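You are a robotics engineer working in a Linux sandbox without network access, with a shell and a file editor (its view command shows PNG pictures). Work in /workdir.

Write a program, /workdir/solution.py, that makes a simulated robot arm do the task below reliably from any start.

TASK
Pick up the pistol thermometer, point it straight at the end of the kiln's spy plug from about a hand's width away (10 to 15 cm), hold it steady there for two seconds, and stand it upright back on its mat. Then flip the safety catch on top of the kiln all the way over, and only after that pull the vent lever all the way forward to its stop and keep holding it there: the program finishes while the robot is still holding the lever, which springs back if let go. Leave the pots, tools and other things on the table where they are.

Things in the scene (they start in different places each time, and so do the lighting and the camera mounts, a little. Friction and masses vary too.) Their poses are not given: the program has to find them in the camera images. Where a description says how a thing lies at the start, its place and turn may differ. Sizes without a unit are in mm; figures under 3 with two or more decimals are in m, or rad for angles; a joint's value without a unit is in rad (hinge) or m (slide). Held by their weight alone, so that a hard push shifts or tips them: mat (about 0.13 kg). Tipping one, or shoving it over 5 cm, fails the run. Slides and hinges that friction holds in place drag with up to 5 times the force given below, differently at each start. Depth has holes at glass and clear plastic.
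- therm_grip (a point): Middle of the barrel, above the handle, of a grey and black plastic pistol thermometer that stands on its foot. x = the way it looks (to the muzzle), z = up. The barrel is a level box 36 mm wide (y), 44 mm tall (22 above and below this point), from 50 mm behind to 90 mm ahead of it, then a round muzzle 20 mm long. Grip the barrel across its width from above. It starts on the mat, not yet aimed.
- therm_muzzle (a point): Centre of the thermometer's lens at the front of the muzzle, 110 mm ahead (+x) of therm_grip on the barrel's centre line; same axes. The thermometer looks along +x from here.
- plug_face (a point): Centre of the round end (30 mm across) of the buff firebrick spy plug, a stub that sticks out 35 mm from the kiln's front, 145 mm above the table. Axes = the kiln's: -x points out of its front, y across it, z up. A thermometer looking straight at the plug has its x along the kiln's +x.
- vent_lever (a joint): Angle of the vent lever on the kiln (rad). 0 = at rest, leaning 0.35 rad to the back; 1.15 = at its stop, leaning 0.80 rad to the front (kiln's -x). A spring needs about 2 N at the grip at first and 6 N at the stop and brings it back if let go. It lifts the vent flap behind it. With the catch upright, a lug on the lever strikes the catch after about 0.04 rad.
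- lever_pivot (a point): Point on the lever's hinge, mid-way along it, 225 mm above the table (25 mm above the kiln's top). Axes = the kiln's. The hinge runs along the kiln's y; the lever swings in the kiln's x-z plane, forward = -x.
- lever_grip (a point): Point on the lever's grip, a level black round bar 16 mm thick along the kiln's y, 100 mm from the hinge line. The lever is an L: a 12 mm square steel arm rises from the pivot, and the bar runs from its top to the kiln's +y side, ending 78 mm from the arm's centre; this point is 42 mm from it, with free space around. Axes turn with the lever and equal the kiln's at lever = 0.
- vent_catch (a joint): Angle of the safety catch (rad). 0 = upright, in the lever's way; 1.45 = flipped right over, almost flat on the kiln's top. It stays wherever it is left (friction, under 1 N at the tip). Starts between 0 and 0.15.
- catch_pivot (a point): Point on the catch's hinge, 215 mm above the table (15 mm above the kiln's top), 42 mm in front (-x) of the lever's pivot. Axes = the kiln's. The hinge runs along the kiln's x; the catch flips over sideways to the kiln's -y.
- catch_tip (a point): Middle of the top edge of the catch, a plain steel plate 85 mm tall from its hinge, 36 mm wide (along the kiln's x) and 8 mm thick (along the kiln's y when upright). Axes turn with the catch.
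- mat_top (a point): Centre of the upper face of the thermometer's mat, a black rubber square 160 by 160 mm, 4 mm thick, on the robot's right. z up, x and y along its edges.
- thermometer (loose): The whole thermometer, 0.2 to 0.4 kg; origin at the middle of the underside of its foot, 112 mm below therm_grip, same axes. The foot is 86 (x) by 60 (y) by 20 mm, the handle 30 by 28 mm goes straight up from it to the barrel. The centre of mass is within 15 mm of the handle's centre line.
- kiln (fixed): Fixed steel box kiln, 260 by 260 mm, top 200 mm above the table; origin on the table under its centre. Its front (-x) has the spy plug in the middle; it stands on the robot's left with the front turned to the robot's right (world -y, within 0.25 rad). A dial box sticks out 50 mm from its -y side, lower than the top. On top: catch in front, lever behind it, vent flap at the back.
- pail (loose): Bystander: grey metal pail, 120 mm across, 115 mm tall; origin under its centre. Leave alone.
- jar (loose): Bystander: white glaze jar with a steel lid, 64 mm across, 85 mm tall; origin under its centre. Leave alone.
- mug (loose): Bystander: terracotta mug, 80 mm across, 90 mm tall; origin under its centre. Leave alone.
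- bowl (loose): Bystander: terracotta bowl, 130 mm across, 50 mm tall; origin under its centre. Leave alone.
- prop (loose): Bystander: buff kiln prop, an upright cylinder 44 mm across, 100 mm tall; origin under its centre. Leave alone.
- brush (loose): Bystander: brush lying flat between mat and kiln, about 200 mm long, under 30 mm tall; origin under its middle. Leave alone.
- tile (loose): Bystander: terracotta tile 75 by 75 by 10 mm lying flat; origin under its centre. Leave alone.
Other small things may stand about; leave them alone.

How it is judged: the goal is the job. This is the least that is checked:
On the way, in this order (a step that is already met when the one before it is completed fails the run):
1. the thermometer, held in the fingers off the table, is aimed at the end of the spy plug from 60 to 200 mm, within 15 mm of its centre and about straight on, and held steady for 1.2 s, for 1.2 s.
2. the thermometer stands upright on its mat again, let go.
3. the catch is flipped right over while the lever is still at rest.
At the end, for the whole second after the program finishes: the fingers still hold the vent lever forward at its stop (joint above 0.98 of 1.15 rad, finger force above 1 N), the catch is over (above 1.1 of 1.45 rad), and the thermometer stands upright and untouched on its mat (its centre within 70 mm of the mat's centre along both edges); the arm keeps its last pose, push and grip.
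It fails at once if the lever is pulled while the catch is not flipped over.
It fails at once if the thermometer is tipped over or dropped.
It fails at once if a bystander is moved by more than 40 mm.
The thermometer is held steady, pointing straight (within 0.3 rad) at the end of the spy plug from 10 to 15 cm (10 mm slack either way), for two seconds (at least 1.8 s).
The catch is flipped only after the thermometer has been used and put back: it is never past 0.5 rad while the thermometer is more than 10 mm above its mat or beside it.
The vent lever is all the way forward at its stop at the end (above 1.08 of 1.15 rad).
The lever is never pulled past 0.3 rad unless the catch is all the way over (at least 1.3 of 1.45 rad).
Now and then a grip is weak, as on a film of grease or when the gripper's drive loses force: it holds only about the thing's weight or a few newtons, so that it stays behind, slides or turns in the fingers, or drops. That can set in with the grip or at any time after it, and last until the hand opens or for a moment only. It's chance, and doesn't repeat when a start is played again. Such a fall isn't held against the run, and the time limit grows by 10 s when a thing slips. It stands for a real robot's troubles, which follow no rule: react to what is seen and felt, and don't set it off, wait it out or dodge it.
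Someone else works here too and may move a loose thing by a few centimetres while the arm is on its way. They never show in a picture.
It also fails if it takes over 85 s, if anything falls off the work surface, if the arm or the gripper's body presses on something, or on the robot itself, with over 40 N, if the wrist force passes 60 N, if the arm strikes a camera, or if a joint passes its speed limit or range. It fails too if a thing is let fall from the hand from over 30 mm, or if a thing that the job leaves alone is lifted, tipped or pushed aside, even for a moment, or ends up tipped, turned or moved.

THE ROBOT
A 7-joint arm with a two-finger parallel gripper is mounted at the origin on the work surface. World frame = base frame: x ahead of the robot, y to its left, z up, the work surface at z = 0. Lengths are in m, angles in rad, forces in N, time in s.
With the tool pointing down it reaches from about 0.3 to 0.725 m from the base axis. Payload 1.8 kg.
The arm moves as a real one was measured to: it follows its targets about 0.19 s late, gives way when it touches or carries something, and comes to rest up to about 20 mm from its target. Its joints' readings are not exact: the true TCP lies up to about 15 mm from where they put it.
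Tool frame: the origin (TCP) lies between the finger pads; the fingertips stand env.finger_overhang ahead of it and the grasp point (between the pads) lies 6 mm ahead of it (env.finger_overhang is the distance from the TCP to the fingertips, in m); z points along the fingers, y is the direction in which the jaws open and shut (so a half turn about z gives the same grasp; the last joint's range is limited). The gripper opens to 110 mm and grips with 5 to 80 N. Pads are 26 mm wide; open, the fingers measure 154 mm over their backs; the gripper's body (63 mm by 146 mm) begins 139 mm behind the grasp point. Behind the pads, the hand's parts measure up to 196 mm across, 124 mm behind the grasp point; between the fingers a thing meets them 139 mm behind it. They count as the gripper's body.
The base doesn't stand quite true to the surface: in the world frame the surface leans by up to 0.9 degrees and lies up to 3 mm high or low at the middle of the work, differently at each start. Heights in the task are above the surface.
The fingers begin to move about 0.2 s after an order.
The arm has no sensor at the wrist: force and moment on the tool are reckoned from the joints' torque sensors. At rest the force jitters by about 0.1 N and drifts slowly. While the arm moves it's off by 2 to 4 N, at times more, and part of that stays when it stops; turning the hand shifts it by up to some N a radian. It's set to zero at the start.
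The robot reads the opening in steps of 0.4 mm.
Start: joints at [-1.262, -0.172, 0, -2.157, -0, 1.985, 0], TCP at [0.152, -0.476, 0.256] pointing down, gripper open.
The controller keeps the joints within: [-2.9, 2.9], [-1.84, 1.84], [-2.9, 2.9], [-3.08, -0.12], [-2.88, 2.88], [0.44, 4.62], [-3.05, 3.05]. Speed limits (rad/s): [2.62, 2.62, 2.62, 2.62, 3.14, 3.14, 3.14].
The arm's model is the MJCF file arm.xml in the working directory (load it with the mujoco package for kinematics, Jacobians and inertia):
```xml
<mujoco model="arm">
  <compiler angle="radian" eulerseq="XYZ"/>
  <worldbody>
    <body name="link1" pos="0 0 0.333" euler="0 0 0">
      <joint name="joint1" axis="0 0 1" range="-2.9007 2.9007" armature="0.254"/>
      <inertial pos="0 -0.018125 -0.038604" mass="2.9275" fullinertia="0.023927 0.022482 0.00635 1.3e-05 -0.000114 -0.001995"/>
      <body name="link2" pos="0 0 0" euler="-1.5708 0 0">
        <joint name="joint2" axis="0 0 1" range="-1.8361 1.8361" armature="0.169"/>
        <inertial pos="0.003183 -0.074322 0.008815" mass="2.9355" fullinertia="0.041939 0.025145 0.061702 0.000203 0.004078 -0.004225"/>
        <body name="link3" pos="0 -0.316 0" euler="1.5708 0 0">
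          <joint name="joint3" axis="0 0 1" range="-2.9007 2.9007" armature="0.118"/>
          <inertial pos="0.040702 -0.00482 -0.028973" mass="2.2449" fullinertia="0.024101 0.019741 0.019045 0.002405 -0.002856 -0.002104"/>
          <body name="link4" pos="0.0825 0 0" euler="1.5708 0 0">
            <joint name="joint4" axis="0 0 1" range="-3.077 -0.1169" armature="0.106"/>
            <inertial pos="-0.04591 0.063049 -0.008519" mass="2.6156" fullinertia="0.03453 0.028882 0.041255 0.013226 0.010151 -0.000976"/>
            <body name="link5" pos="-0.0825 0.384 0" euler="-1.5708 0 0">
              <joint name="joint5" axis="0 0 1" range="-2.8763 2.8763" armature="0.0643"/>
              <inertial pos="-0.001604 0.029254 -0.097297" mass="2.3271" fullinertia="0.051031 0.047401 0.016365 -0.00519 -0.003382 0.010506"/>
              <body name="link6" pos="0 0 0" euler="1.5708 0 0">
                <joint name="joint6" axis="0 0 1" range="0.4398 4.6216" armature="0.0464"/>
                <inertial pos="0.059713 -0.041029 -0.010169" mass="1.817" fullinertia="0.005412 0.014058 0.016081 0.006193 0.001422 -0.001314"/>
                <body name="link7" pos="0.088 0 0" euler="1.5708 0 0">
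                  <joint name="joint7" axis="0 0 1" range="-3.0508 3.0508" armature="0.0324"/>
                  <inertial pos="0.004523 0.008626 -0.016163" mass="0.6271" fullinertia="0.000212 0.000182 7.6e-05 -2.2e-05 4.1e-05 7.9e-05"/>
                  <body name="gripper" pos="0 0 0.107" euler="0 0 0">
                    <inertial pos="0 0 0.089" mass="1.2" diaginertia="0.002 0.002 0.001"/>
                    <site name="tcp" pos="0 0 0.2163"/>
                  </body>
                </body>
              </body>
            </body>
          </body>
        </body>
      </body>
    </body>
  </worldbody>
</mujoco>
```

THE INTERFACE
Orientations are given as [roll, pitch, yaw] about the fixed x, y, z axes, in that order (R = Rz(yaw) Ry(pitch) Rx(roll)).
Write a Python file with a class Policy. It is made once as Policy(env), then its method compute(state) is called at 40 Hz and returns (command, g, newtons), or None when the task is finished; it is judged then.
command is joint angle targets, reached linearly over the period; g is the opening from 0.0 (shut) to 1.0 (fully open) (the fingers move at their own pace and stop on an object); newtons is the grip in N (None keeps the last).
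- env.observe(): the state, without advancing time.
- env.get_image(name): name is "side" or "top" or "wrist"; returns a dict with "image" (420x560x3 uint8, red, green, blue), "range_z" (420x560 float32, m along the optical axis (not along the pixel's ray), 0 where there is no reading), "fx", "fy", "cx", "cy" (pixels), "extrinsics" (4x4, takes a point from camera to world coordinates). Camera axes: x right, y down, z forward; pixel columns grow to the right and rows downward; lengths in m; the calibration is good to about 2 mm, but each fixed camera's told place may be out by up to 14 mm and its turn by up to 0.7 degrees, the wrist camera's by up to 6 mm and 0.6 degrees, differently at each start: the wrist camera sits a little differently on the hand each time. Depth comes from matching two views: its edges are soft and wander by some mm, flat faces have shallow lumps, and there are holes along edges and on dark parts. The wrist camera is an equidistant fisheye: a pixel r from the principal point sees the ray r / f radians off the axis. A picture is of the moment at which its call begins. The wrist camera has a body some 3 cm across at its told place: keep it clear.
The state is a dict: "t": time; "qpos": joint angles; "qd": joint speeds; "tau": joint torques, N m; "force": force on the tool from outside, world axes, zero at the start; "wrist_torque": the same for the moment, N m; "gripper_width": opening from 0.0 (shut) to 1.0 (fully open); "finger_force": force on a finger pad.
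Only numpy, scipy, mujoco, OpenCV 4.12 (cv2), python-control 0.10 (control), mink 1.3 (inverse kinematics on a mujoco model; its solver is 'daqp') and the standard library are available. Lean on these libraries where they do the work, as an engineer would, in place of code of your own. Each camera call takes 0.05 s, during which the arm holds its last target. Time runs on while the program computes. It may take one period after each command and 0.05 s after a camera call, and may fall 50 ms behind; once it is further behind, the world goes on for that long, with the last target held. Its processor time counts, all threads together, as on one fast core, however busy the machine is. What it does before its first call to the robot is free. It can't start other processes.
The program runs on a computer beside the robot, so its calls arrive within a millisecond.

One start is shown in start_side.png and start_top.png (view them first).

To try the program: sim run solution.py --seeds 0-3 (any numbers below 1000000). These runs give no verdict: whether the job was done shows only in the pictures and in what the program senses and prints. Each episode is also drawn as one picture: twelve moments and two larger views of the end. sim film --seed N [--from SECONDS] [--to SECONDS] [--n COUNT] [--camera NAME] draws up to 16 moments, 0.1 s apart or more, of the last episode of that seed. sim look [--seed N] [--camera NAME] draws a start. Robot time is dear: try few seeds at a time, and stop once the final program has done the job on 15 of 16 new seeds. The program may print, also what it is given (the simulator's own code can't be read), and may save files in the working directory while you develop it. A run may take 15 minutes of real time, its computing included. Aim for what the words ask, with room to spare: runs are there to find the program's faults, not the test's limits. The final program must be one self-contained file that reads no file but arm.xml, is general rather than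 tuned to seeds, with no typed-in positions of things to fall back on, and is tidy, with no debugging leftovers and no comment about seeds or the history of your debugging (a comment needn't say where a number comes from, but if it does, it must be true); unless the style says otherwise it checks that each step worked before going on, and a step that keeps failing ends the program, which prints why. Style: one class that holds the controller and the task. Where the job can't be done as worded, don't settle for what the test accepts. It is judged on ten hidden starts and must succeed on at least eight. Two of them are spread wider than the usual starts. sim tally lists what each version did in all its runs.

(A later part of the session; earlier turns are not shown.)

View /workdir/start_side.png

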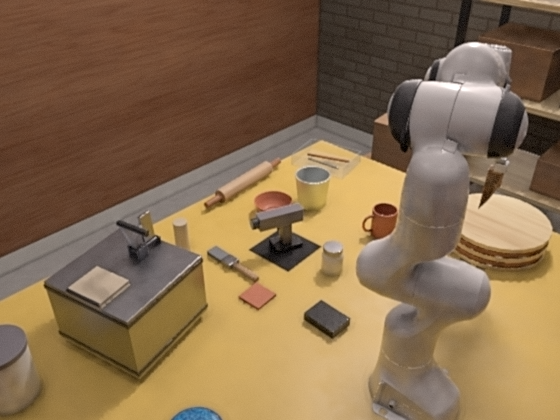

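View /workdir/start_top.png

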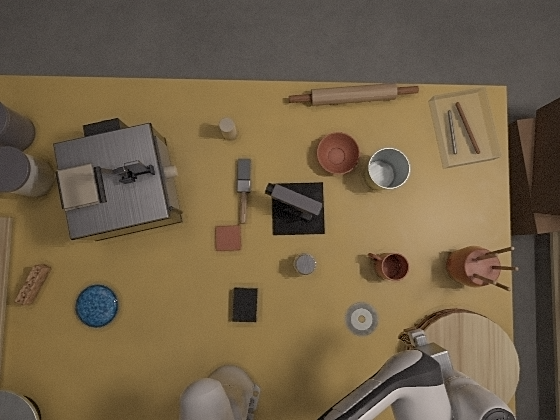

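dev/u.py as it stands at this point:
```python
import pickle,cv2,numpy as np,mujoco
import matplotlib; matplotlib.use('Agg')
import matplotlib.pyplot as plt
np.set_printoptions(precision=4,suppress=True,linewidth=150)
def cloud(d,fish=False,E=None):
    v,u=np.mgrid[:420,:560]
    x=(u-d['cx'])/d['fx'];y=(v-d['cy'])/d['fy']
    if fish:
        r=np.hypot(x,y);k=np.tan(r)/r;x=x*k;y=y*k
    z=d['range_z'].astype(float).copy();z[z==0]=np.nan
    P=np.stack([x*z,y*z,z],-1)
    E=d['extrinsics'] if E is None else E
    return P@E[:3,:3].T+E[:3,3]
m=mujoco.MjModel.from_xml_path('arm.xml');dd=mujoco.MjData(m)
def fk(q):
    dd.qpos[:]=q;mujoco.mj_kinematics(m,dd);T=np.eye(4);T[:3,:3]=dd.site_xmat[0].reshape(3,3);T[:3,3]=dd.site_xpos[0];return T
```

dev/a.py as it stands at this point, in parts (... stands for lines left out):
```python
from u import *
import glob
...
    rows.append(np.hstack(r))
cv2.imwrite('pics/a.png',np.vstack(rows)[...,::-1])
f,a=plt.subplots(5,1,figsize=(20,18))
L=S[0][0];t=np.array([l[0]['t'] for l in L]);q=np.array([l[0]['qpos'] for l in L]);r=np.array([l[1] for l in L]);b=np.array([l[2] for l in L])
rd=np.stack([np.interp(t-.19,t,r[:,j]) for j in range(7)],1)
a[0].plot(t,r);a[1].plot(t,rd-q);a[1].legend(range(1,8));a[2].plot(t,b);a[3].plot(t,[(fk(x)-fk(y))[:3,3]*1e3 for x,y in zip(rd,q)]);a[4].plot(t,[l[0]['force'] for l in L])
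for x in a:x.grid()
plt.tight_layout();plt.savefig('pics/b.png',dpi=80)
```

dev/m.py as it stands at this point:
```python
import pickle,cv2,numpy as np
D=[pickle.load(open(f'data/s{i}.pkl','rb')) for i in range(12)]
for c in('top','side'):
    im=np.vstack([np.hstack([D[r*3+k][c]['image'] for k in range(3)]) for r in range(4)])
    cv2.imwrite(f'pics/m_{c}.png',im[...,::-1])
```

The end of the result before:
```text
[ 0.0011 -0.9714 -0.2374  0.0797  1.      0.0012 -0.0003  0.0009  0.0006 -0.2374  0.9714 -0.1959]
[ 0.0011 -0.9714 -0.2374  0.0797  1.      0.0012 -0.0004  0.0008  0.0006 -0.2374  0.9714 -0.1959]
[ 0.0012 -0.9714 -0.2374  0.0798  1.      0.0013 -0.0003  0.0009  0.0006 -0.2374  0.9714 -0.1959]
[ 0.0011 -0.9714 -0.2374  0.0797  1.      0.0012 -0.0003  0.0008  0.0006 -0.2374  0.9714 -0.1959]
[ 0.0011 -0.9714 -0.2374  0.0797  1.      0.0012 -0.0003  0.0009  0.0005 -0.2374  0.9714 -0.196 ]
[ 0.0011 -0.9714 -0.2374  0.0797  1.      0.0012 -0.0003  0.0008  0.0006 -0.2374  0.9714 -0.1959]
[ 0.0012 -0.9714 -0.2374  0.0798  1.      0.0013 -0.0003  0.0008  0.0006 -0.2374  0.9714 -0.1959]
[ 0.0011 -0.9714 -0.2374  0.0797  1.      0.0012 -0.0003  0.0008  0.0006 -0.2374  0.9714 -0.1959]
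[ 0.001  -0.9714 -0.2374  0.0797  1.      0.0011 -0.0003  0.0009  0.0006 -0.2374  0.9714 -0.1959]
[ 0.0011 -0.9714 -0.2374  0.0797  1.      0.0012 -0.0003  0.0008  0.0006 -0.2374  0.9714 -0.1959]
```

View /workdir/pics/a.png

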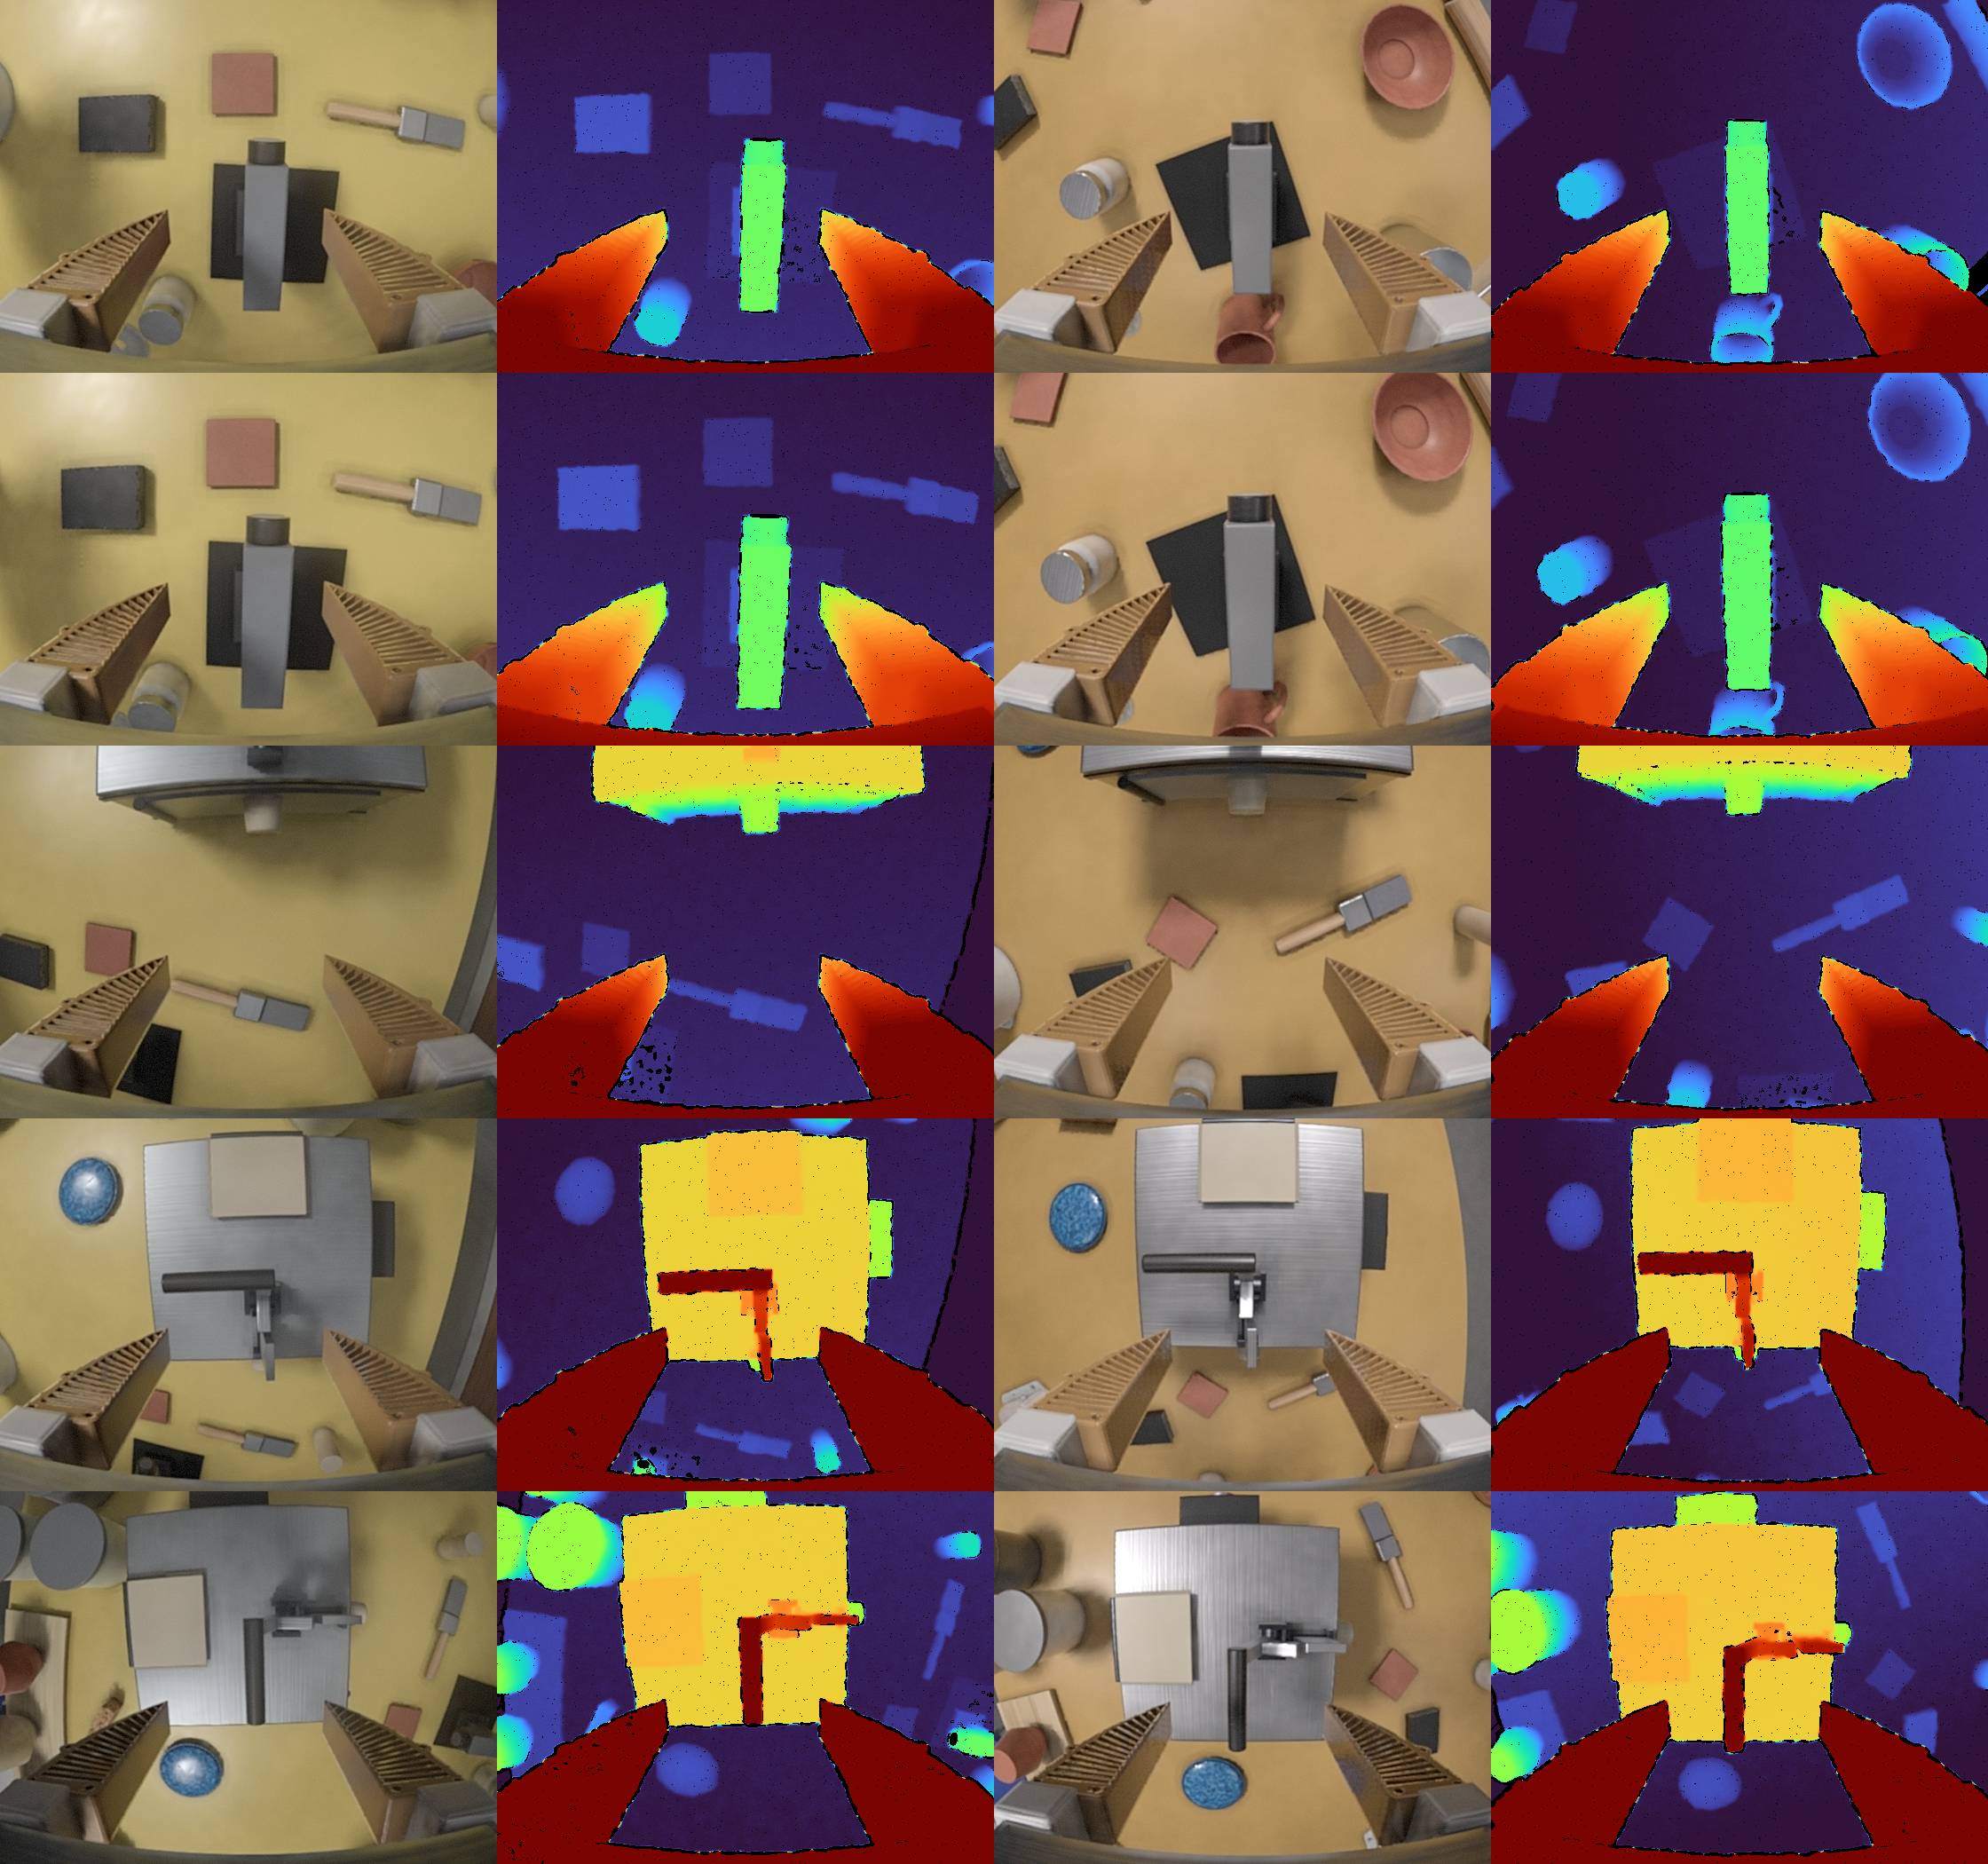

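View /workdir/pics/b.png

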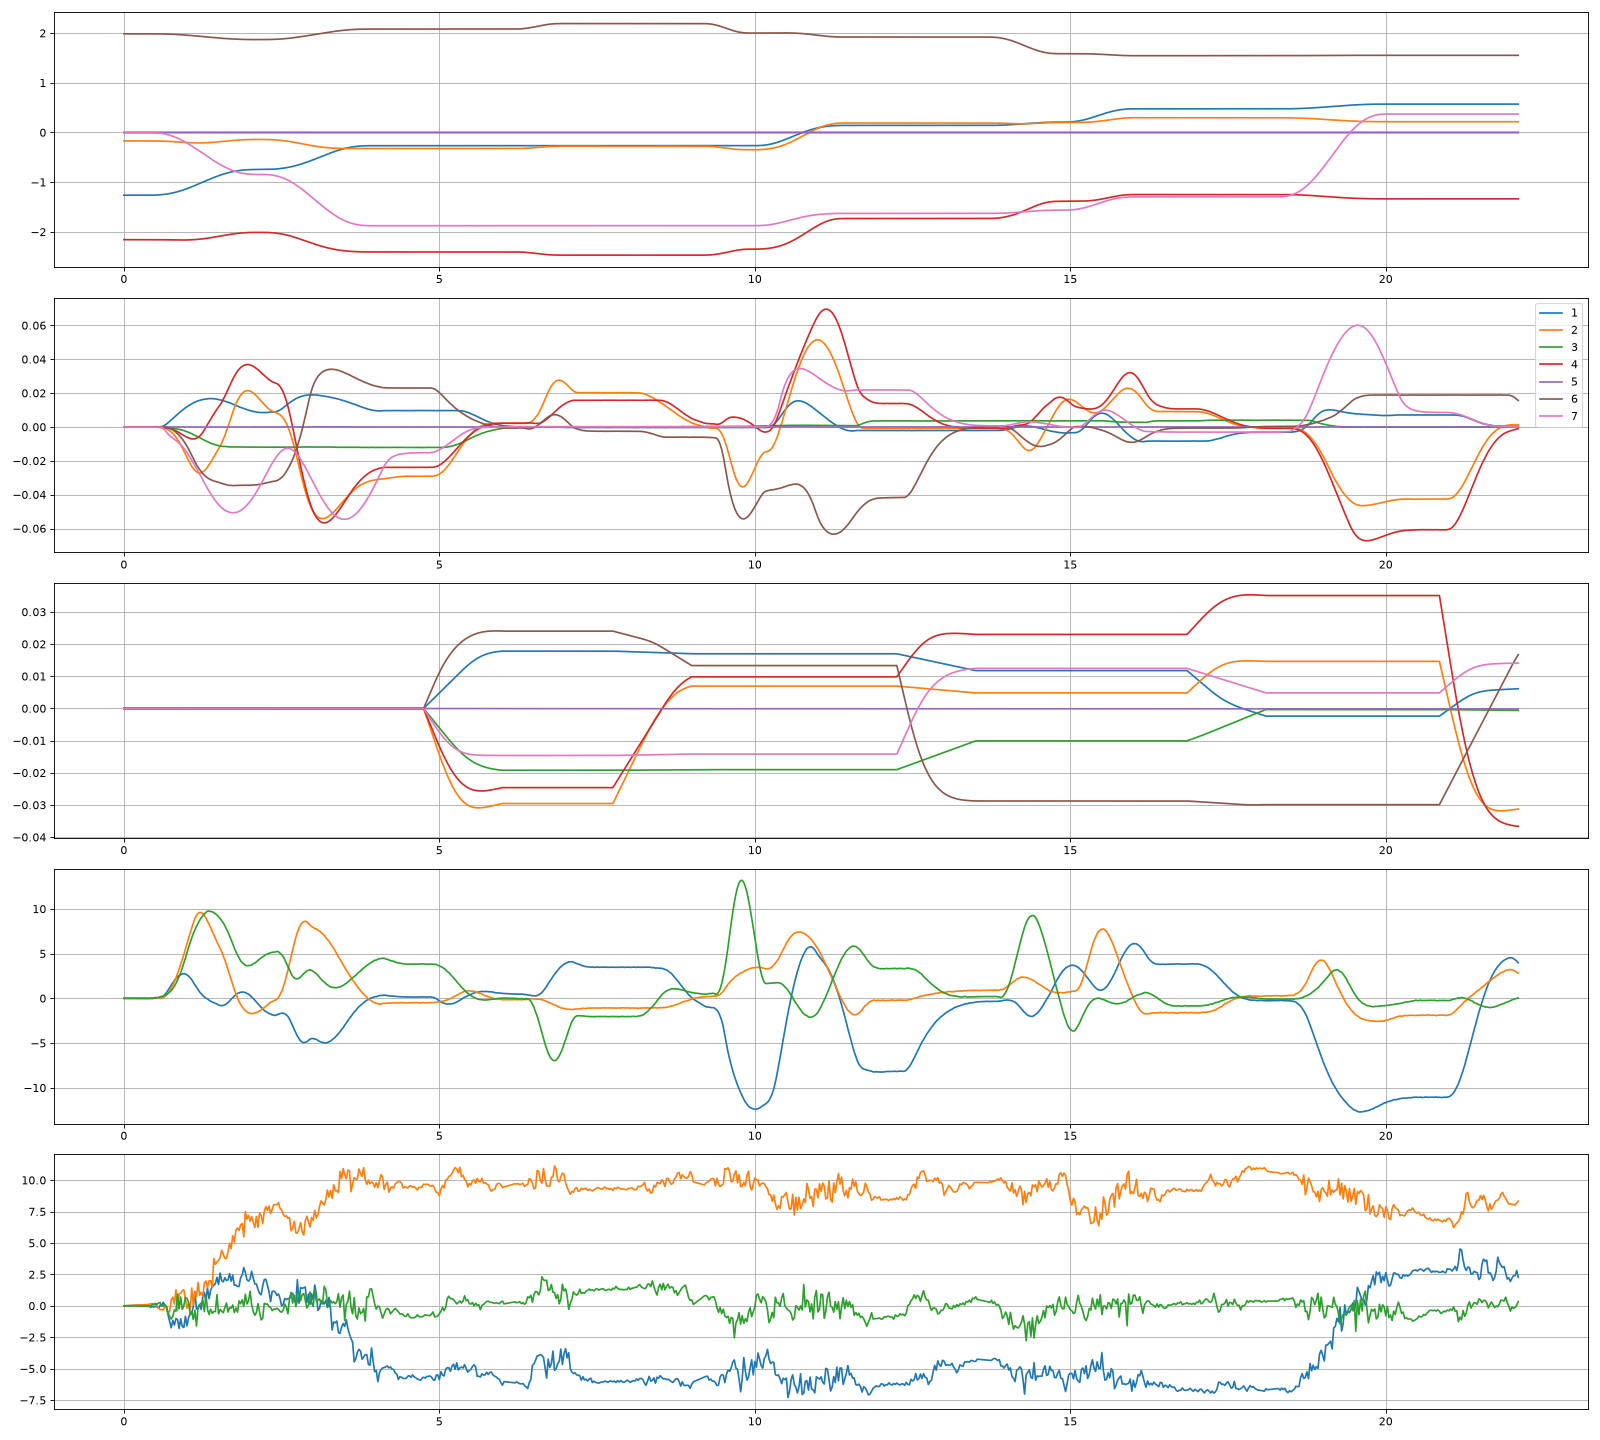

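```bash
cd /workdir; cat > dev/a.py <<'E'
from u import *
import glob
from scipy.signal import savgol_filter as sg
S=[pickle.load(open(f,'rb')) for f in sorted(glob.glob('data/sv_*'))]
# per-joint: cmd(t-d)-q = T qd + A qdd + sum_k f_k sign(qd_k)
for L,I in S:
  t=np.array([l[0]['t'] for l in L]);q=np.array([l[0]['qpos'] for l in L]);v=np.array([l[0]['qd'] for l in L]);c=np.array([l[1]+l[2] for l in L])
  acc=sg(v,7,2,deriv=1,delta=.025,axis=0)
  JJ=[];MA=[]
  for x,a in zip(q,acc):
    dd.qpos[:]=x;mujoco.mj_forward(m,dd);J=np.zeros((6,7));mujoco.mj_jacSite(m,dd,J[:3],J[3:],0);JJ.append(J);o=np.zeros(7);mujoco.mj_mulM(m,dd,o,np.ascontiguousarray(a));MA.append(o)
  JJ=np.array(JJ);MA=np.array(MA);Gp=np.einsum('nki,nkj->nij',JJ[:,:3],JJ[:,:3]);Gr=np.einsum('nki,nkj->nij',JJ[:,3:],JJ[:,3:])
  for d in(.025,.05,.075,.1,.125):
    e=np.stack([np.interp(t-d,t,c[:,j]) for j in range(7)],1)-q
    A=[];b=[]
    for j in(0,1,3,5,6):
        k=(abs(v[:,j])>.02)&(t>1);R=np.zeros((k.sum(),26));R[:,j]=e[k,j];R[:,7+j]=-v[k,j];R[:,14+j]=-np.sign(v[k,j])
        R[:,21]=(Gp[k,j]*e[k]).sum(1);R[:,22]=(Gr[k,j]*e[k]).sum(1);R[:,23]=-(Gp[k,j]*v[k]).sum(1);R[:,24]=-(Gr[k,j]*v[k]).sum(1);R[:,25]=-MA[k,j];A.append(R)
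    A=np.vstack(A);b=-A[:,21]*400;A[:,21]=0;x=np.linalg.lstsq(A,b,rcond=None)[0]
    print(d,np.std(A@x-b).round(3),x[:7].round(0),x[7:14].round(1),x[14:21].round(2),x[22:].round(2))
f,a=plt.subplots(3,3,figsize=(21,18))
for r,(L,I) in enumerate(S):
  for n in('k2','k3'):
    P=cloud(I[n]['wrist'],1).reshape(-1,3);P=P[np.isfinite(P[:,0])];c0=fk(I['k2']['st']['qpos'])@[.08,0,0,1]
    A=np.c_[P[:,:2],np.ones(len(P))];c=np.array([0,0,.2])
    for tol in(.02,.008,.004,.003,.003):
        k=(abs(P[:,2]-A@c)<tol)&(np.hypot(*(P[:,:2]-c0[:2]).T)<.21);c=np.linalg.lstsq(A[k],P[k,2],rcond=None)[0]
    ct=np.zeros(3)
    for tol in(.03,.01,.004,.003,.003):
        kk=(abs(P[:,2]-A@ct)<tol);ct=np.linalg.lstsq(A[kk],P[kk,2],rcond=None)[0]
    nz=np.r_[-c[:2],1];nz/=np.linalg.norm(nz);best=None
    for y in np.arange(1.2,1.95,.002):
        ey=np.cross(nz,[np.cos(y),np.sin(y),0]);ey/=np.linalg.norm(ey);R=np.c_[np.cross(ey,nz),ey,nz];lo,hi=np.percentile(P[k][::5]@R,[.3,99.7],axis=0)
        if best is None or (hi-lo)[:2].sum()<best[0]:best=((hi-lo)[:2].sum(),R,(lo+hi)/2,hi-lo,y)
    print(n,c,ct,best[1]@best[2],best[3],best[4],(c-ct)@np.r_[c0[:2],1])
    Q=P@best[1]-best[2]+[0,0,.2];Q=Q[(abs(Q[:,:2])<.19).all(1)&(Q[:,2]>.1)&(Q[:,2]<.335)]
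    if n=='k2':a[r,0].scatter(Q[:,0],Q[:,1],c=Q[:,2],s=1,cmap='turbo')
    W=Q[abs(Q[:,1])<.07];a[r,1].plot(W[:,0],W[:,2],'.',ms=1)
    W=Q[(Q[:,0]<-.07)];a[r,2].plot(W[:,1],W[:,2],'.',ms=1)
    W=Q[(Q[:,2]>.315)&(Q[:,1]>.02)&(Q[:,1]<.07)&(Q[:,0]>-.05)];print('bar',np.percentile(W,[2,50,98],axis=0).T.ravel())
    W=Q[(Q[:,2]>.294)&(Q[:,2]<.305)&(abs(Q[:,1])<.03)&(Q[:,0]<-.06)];print('catch',np.percentile(W,[2,50,98],axis=0).T.ravel())
for x in a.ravel():x.axis('equal');x.grid()
plt.tight_layout();plt.savefig('pics/b.png',dpi=90)
E
python dev/a.py
```

View /workdir/pics/b.png

```text
0.025 0.674 [-28.  -3.   0. -27.  -0.  23.   9.] [-8.3 -3.9 -0.  -4.7  0.   4.4  2. ] [ 0.25  0.2   0.   -0.27  0.    0.56 -0.02] [-10.6   77.2   -2.15   0.92]
0.05 0.635 [-30. -15.   0. -24.   0.  23.   7.] [-8.7 -5.9  0.  -3.9 -0.   4.1  1.4] [ 0.12 -0.05  0.   -0.19  0.    0.53 -0.07] [-12.66  72.07  -2.29   0.73]
0.075 0.596 [-33. -28.  -0. -21.   0.  23.  -1.] [-8.8 -7.4  0.  -3.2 -0.   3.7  0.1] [ 0.01 -0.31  0.   -0.11  0.    0.5  -0.2 ] [-14.29  66.04  -2.28   0.58]
0.1 0.562 [-32. -39.  -0. -18.   0.  23. -11.] [-8.2 -8.1  0.  -2.5  0.   3.3 -1.1] [-0.07 -0.53  0.   -0.05  0.    0.51 -0.32] [-14.26  58.78  -1.97   0.47]
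0.125 0.538 [-26. -49.  -0. -15.  -0.  25.  -5.] [-7.2 -8.  -0.  -2.1  0.   2.9 -0.2] [-0.06 -0.72  0.   -0.02  0.    0.61 -0.22] [-11.22  50.28  -1.3    0.4 ]
0.025 0.729 [ -3.  -4.   0. -18.   0.  27.  11.] [-4.7 -3.4  0.  -4.2  0.   4.7  2.5] [ 0.48 -0.01  0.    0.47  0.    0.77 -0.12] [-19.37  79.73  -3.98   1.06]
0.05 0.678 [  2. -14.  -0. -19.  -0.  26.   6.] [-4.8 -5.4  0.  -4.4 -0.   4.5  1.4] [ 0.43 -0.24  0.    0.47 -0.    0.66 -0.25] [-24.46  75.46  -4.46   0.84]
0.075 0.63 [  9. -24.   0. -22.   0.  26. -10.] [-4.7 -6.9  0.  -4.9  0.   4.2 -0.9] [ 0.39 -0.46  0.    0.43  0.    0.54 -0.52] [-30.04  70.79  -4.81   0.64]
0.1 0.591 [ 22. -33.   0. -26.   0.  26. -27.] [-4.1 -7.8 -0.  -5.3 -0.   3.9 -2.6] [ 0.44 -0.65  0.    0.36  0.    0.48 -0.77] [-32.85  64.6   -4.51   0.5 ]
0.125 0.571 [ 45. -43.  -0. -26.  -0.  28. -15.] [-3.  -8.3 -0.  -4.8  0.   3.7 -0.9] [ 0.63 -0.8   0.    0.33  0.    0.61 -0.56] [-27.59  55.47  -3.11   0.42]
0.025 0.491 [-20.  -3.   0. -36.   0.  25.   3.] [-6.6 -5.5  0.  -7.8  0.   4.6  0.7] [ 0.19 -0.06 -0.   -0.24  0.    0.79  0.02] [-2.29 77.62 -0.58  0.99]
0.05 0.466 [-19. -15.  -0. -37.   0.  25.   1.] [-6.7 -7.7  0.  -7.7 -0.   4.3  0.4] [ 0.12 -0.16 -0.   -0.3  -0.    0.82  0.  ] [-1.43 72.53 -0.4   0.81]
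0.075 0.443 [-16. -26.  -0. -38.  -0.  25.  -2.] [-6.6 -9.4  0.  -7.4  0.   3.8 -0.1] [ 0.09 -0.26  0.   -0.36 -0.    0.85 -0.02] [ 0.2  66.69 -0.15  0.66]
0.1 0.422 [-10. -37.   0. -39.  -0.  25.  -5.] [ -6.2 -10.4   0.   -6.9   0.    3.3  -0.4] [ 0.1  -0.36  0.   -0.41  0.    0.89 -0.03] [ 2.85 59.87  0.17  0.54]
0.125 0.406 [ -3. -46.   0. -38.  -0.  23.  -6.] [ -5.8 -10.6  -0.   -6.1   0.    2.6  -0.4] [ 0.15 -0.45 -0.   -0.44  0.    0.87 -0.02] [ 5.36 52.35  0.36  0.44]
k2 [ 0.0081 -0.0073  0.2035] [ 0.008  -0.0077  0.0031] [0.5697 0.349  0.2057] [0.2546 0.2557 0.005 ] 1.8060000000000005 0.20063967165137475
bar [-0.0223 -0.0145 -0.0088  0.021   0.045   0.069   0.3177  0.3262  0.3283]
catch [-0.1078 -0.0886 -0.074  -0.0062 -0.0026  0.001   0.2949  0.2996  0.3011]
k3 [0.0079 0.0003 0.2022] [ 0.0079 -0.0001  0.0018] [0.5711 0.3562 0.2068] [0.2541 0.2549 0.0051] 1.8040000000000005 0.20060271849964484
bar [-0.0219 -0.0148 -0.0078  0.0209  0.0438  0.0689  0.3182  0.3263  0.3281]
catch [-0.1071 -0.0891 -0.0737 -0.006  -0.0031 -0.0003  0.2944  0.2995  0.3013]
k2 [0.0288 0.0048 0.1921] [ 0.0285  0.0043 -0.0077] [0.5514 0.2865 0.2096] [0.2535 0.2543 0.005 ] 1.366 0.2001678883394547
bar [-0.0227 -0.0151 -0.009   0.0209  0.0442  0.0688  0.3186  0.326   0.328 ]
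catch [-0.108  -0.0896 -0.0744 -0.0088 -0.0053 -0.0015  0.2944  0.2992  0.3009]
k3 [0.0247 0.0035 0.1957] [ 0.0249  0.0032 -0.0044] [0.5474 0.2894 0.2104] [0.254  0.2538 0.005 ] 1.358 0.20013471152545076
bar [-0.0225 -0.0159 -0.0085  0.021   0.0431  0.0688  0.318   0.3259  0.3279]
catch [-0.1078 -0.0894 -0.0745 -0.0087 -0.0054 -0.001   0.2945  0.2995  0.3012]
k2 [0.0126 0.0028 0.2051] [0.0126 0.0026 0.0045] [0.5799 0.2847 0.2134] [0.2541 0.2557 0.005 ] 1.336 0.20071294851513355
bar [-0.0221 -0.0147 -0.0086  0.021   0.0447  0.0689  0.3177  0.3263  0.3282]
catch [-0.1084 -0.0901 -0.0746 -0.0134 -0.0095 -0.0058  0.2943  0.2991  0.3008]
k3 [0.0228 0.0139 0.1973] [ 0.0231  0.0133 -0.0035] [0.5785 0.2889 0.2147] [0.2551 0.2551 0.0051] 1.33 0.20080629523690044
bar [-0.0222 -0.0154 -0.0082  0.0207  0.0439  0.0687  0.3188  0.3263  0.3283]
catch [-0.1078 -0.0899 -0.0746 -0.0133 -0.0104 -0.0065  0.2949  0.2989  0.3006]
```

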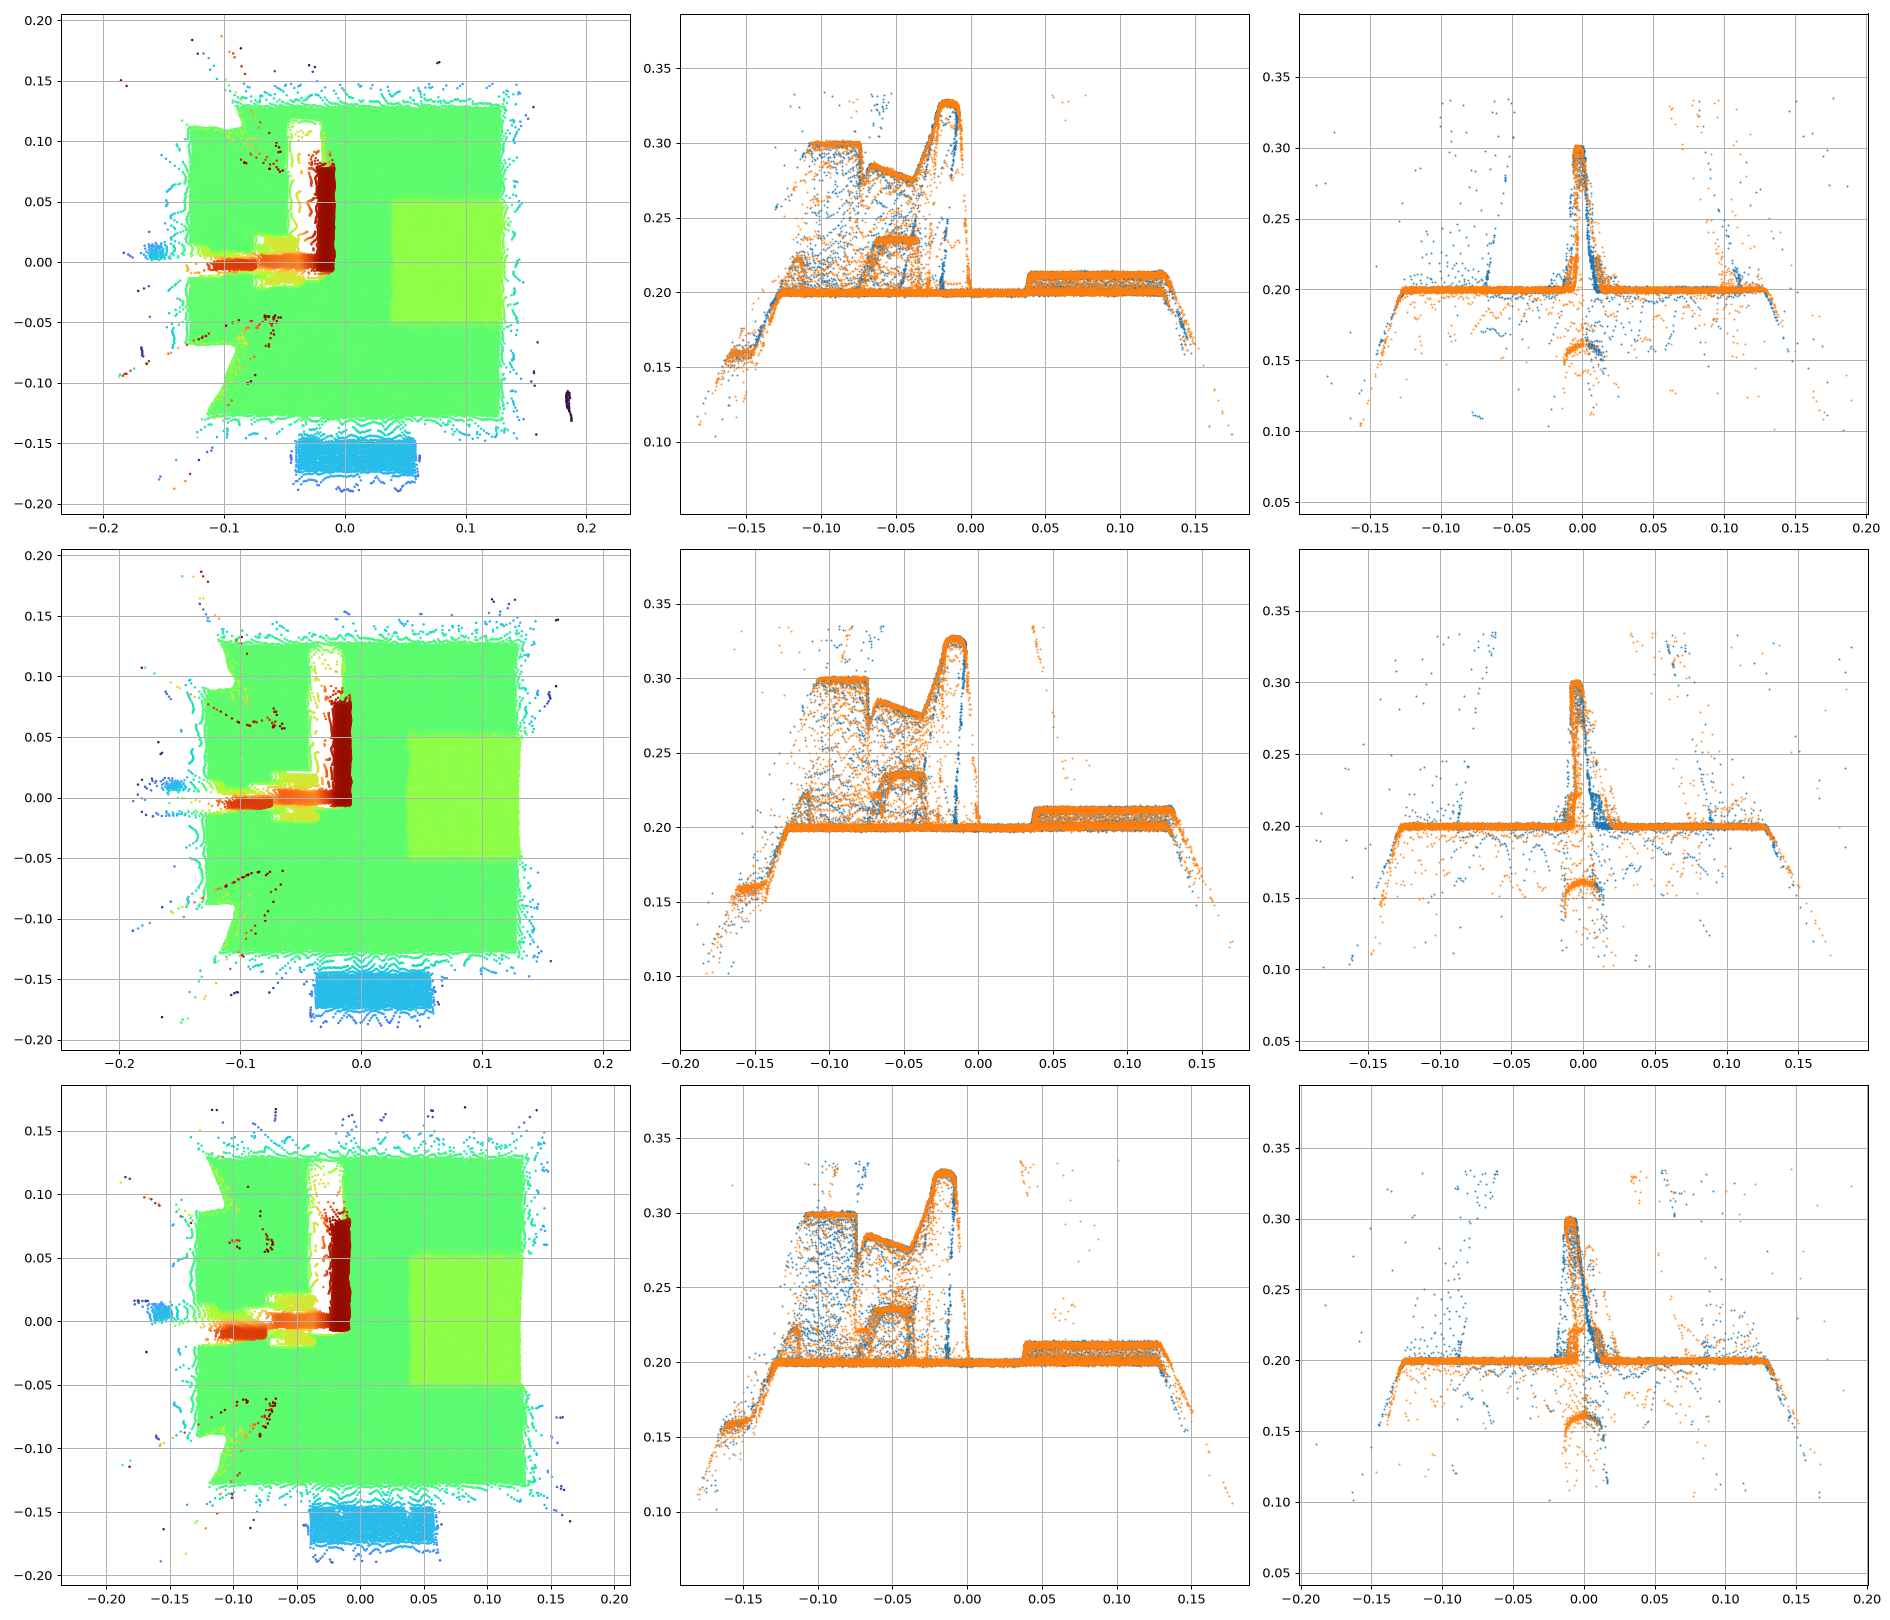

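```bash
cd /workdir; cat > dev/a.py <<'E'
from u import *
import glob
from scipy.signal import savgol_filter as sg
S=[pickle.load(open(f,'rb')) for f in sorted(glob.glob('data/sv_*'))]
for L,I in S:
  t=np.array([l[0]['t'] for l in L]);q=np.array([l[0]['qpos'] for l in L]);v=np.array([l[0]['qd'] for l in L]);c=np.array([l[1]+l[2] for l in L])
  acc=sg(v,7,2,deriv=1,delta=.025,axis=0);MA=[]
  for x,a in zip(q,acc):
    dd.qpos[:]=x;mujoco.mj_forward(m,dd);o=np.zeros(7);mujoco.mj_mulM(m,dd,o,np.ascontiguousarray(a));MA.append(o)
  MA=np.array(MA)
  for j in(0,1,3,5,6):
    r=[]
    for d in np.arange(0,.2,.0125):
      e=np.interp(t-d,t,c[:,j])-q[:,j];k=(abs(v[:,j])>.02)&(t>1);A=np.c_[v[k,j],np.sign(v[k,j]),MA[k,j],np.ones(k.sum())];x=np.linalg.lstsq(A,e[k],rcond=None)[0];r.append((np.std(A@x-e[k]),d,*x))
    print(j,np.array(min(r)),np.array(r[3]))
f,a=plt.subplots(2,2,figsize=(20,16));a=a.ravel()
for i in range(12):
    d=pickle.load(open(f'data/s{i}.pkl','rb'));T=fk(d['st']['qpos']);X=np.linalg.inv(T)@d['wrist']['extrinsics']
    z=d['wrist']['range_z'];k=np.ones((3,3),np.uint8);ok=(cv2.dilate(z,k)-cv2.erode(np.where(z>0,z,9).astype('f4'),k)<.012)&(z>0)
    P=cloud(d['wrist'],1,X)[ok];P=P[P[:,2]<.06];o=[]
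    for s in(-1,1):
        F=P[(P[:,1]*s>0)&(P[:,2]>-.09)]
        W=F[(abs(F[:,0])<.005)&(F[:,2]<.01)&(abs(abs(F[:,1])-.055)<.007)];o+=list(np.polyfit(W[:,2],W[:,1],1))
        W=F[(abs(F[:,1]-o[-1])>.003)&(abs(F[:,0]-.012)<.008)];o+=list(np.polyfit(W[:,2],W[:,0],1))
        o.append(np.percentile(F[:,2],99.8))
        W=P[(abs(P[:,1]-o[-4]-s*.006)<.003)&(abs(P[:,0]-o[-2]+.011)<.005)&(abs(P[:,2]+.1)<.012)];o.append(np.median(W[:,2]))
    print(np.array(o))
    if i==0:
        a[0].scatter(P[:,1],P[:,2],c=P[:,0],s=1,cmap='turbo',vmin=0,vmax=.02);a[1].scatter(P[:,2],P[:,0],c=P[:,1],s=1,cmap='turbo')
L,I=S[0];d=I['t2'];X=np.linalg.inv(fk(d['st']['qpos']))@d['wrist']['extrinsics'];P=cloud(d['wrist'],1,X).reshape(-1,3);P=P[(abs(P[:,1])<.045)&(P[:,2]>0)&(P[:,2]<.1)]
a[2].scatter(P[:,0],P[:,1],c=P[:,2],s=1,cmap='turbo');a[3].plot(P[:,0],-P[:,2],'.',ms=1)
for x in a:x.axis('equal');x.grid()
plt.tight_layout();plt.savefig('pics/b.png',dpi=80)
E
python dev/a.py
```

View /workdir/pics/b.png

```text
0 [0.0046 0.1875 0.0271 0.004  0.0018 0.004 ] [0.0064 0.0375 0.1642 0.0053 0.009  0.0053]
1 [ 0.0077  0.1875  0.0818  0.0161  0.0019 -0.0092] [ 0.0107  0.0375  0.2223  0.0161  0.0149 -0.0078]
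3 [ 0.011   0.1375  0.1152  0.0223 -0.0005 -0.0016] [ 0.0138  0.0375  0.2035  0.0238  0.0117 -0.0011]
5 [ 0.0048  0.1875  0.0278  0.0269  0.0552 -0.0033] [ 0.0085  0.0375  0.1576  0.0307 -0.1134 -0.0024]
6 [ 0.0041  0.175   0.046   0.0139 -0.1771 -0.0036] [ 0.005   0.0375  0.1829  0.0138  0.2936 -0.0039]
0 [0.0027 0.1125 0.0943 0.0047 0.0043 0.0047] [0.0032 0.0375 0.1603 0.0054 0.0094 0.0054]
1 [ 0.0075  0.1875  0.095   0.0118  0.0029 -0.008 ] [ 0.0122  0.0375  0.2311  0.0102  0.0113 -0.0059]
3 [ 0.0117  0.125   0.1345  0.0228 -0.0015 -0.0038] [ 0.0144  0.0375  0.2115  0.0249  0.0085 -0.0042]
5 [ 0.0077  0.15    0.0548  0.0235  0.0386 -0.0079] [ 0.0101  0.0375  0.1456  0.0272 -0.0818 -0.007 ]
6 [ 0.0053  0.175   0.0457  0.0134 -0.1637 -0.0035] [ 0.0061  0.0375  0.1822  0.0134  0.3089 -0.0039]
0 [0.0045 0.1    0.0984 0.0066 0.0054 0.0066] [0.0047 0.0375 0.1539 0.0072 0.0102 0.0072]
1 [ 0.0084  0.1375  0.1468  0.0114  0.0057 -0.0081] [ 0.0098  0.0375  0.2345  0.01    0.0118 -0.0066]
3 [ 0.0112  0.1375  0.1107  0.0187 -0.0007  0.0037] [0.0131 0.0375 0.1981 0.0198 0.0095 0.0045]
5 [ 0.0038  0.15    0.0618  0.0271 -0.0024 -0.0048] [ 0.0065  0.0375  0.1552  0.03   -0.1418 -0.004 ]
6 [ 0.0038  0.175   0.0459  0.0145 -0.1781 -0.0036] [ 0.0047  0.0375  0.1829  0.0145  0.2954 -0.0039]
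[-0.0126 -0.0533 -0.015   0.008   0.0171 -0.0997 -0.0118  0.0573 -0.0169  0.0086  0.0168 -0.0986]
[-0.007  -0.0588 -0.015   0.0089  0.0177 -0.0988 -0.0057  0.0516 -0.0148  0.0096  0.0164 -0.0983]
[ 0.0029 -0.0534 -0.0164  0.0077  0.0203 -0.0968  0.007   0.0571 -0.0158  0.0072  0.0181 -0.0973]
[-0.004  -0.0543 -0.0196  0.0117  0.0135 -0.101  -0.002   0.0556 -0.0119  0.0127  0.015  -0.1004]
[-0.0015 -0.0531 -0.0165  0.0165  0.0202 -0.0956 -0.0026  0.0569 -0.0125  0.0164  0.0195 -0.0957]
[-0.0015 -0.0539 -0.0176  0.0131  0.0202 -0.0941 -0.003   0.0554 -0.0142  0.0143  0.0195 -0.0939]
[-0.0019 -0.0524 -0.0163  0.0111  0.0116 -0.1026 -0.0043  0.0572 -0.0168  0.012   0.0136 -0.1023]
[ 0.0078 -0.0559 -0.0148  0.0106  0.0159 -0.0988 -0.0004  0.0538 -0.0147  0.0101  0.0147 -0.0994]
[ 0.0024 -0.0557 -0.0159  0.011   0.0154 -0.0992 -0.0011  0.0541 -0.022   0.012   0.0156 -0.0996]
[ 0.     -0.0519 -0.0074  0.0121  0.0165 -0.0992  0.002   0.0585 -0.0074  0.0123  0.017  -0.0993]
[-0.0057 -0.0582 -0.0129  0.0086  0.0189 -0.0956 -0.0087  0.0513 -0.0131  0.0094  0.0186 -0.095 ]
[ 0.0076 -0.0524 -0.0155  0.0072  0.0252 -0.0952  0.0044  0.0579 -0.0142  0.0072  0.0194 -0.0962]
```

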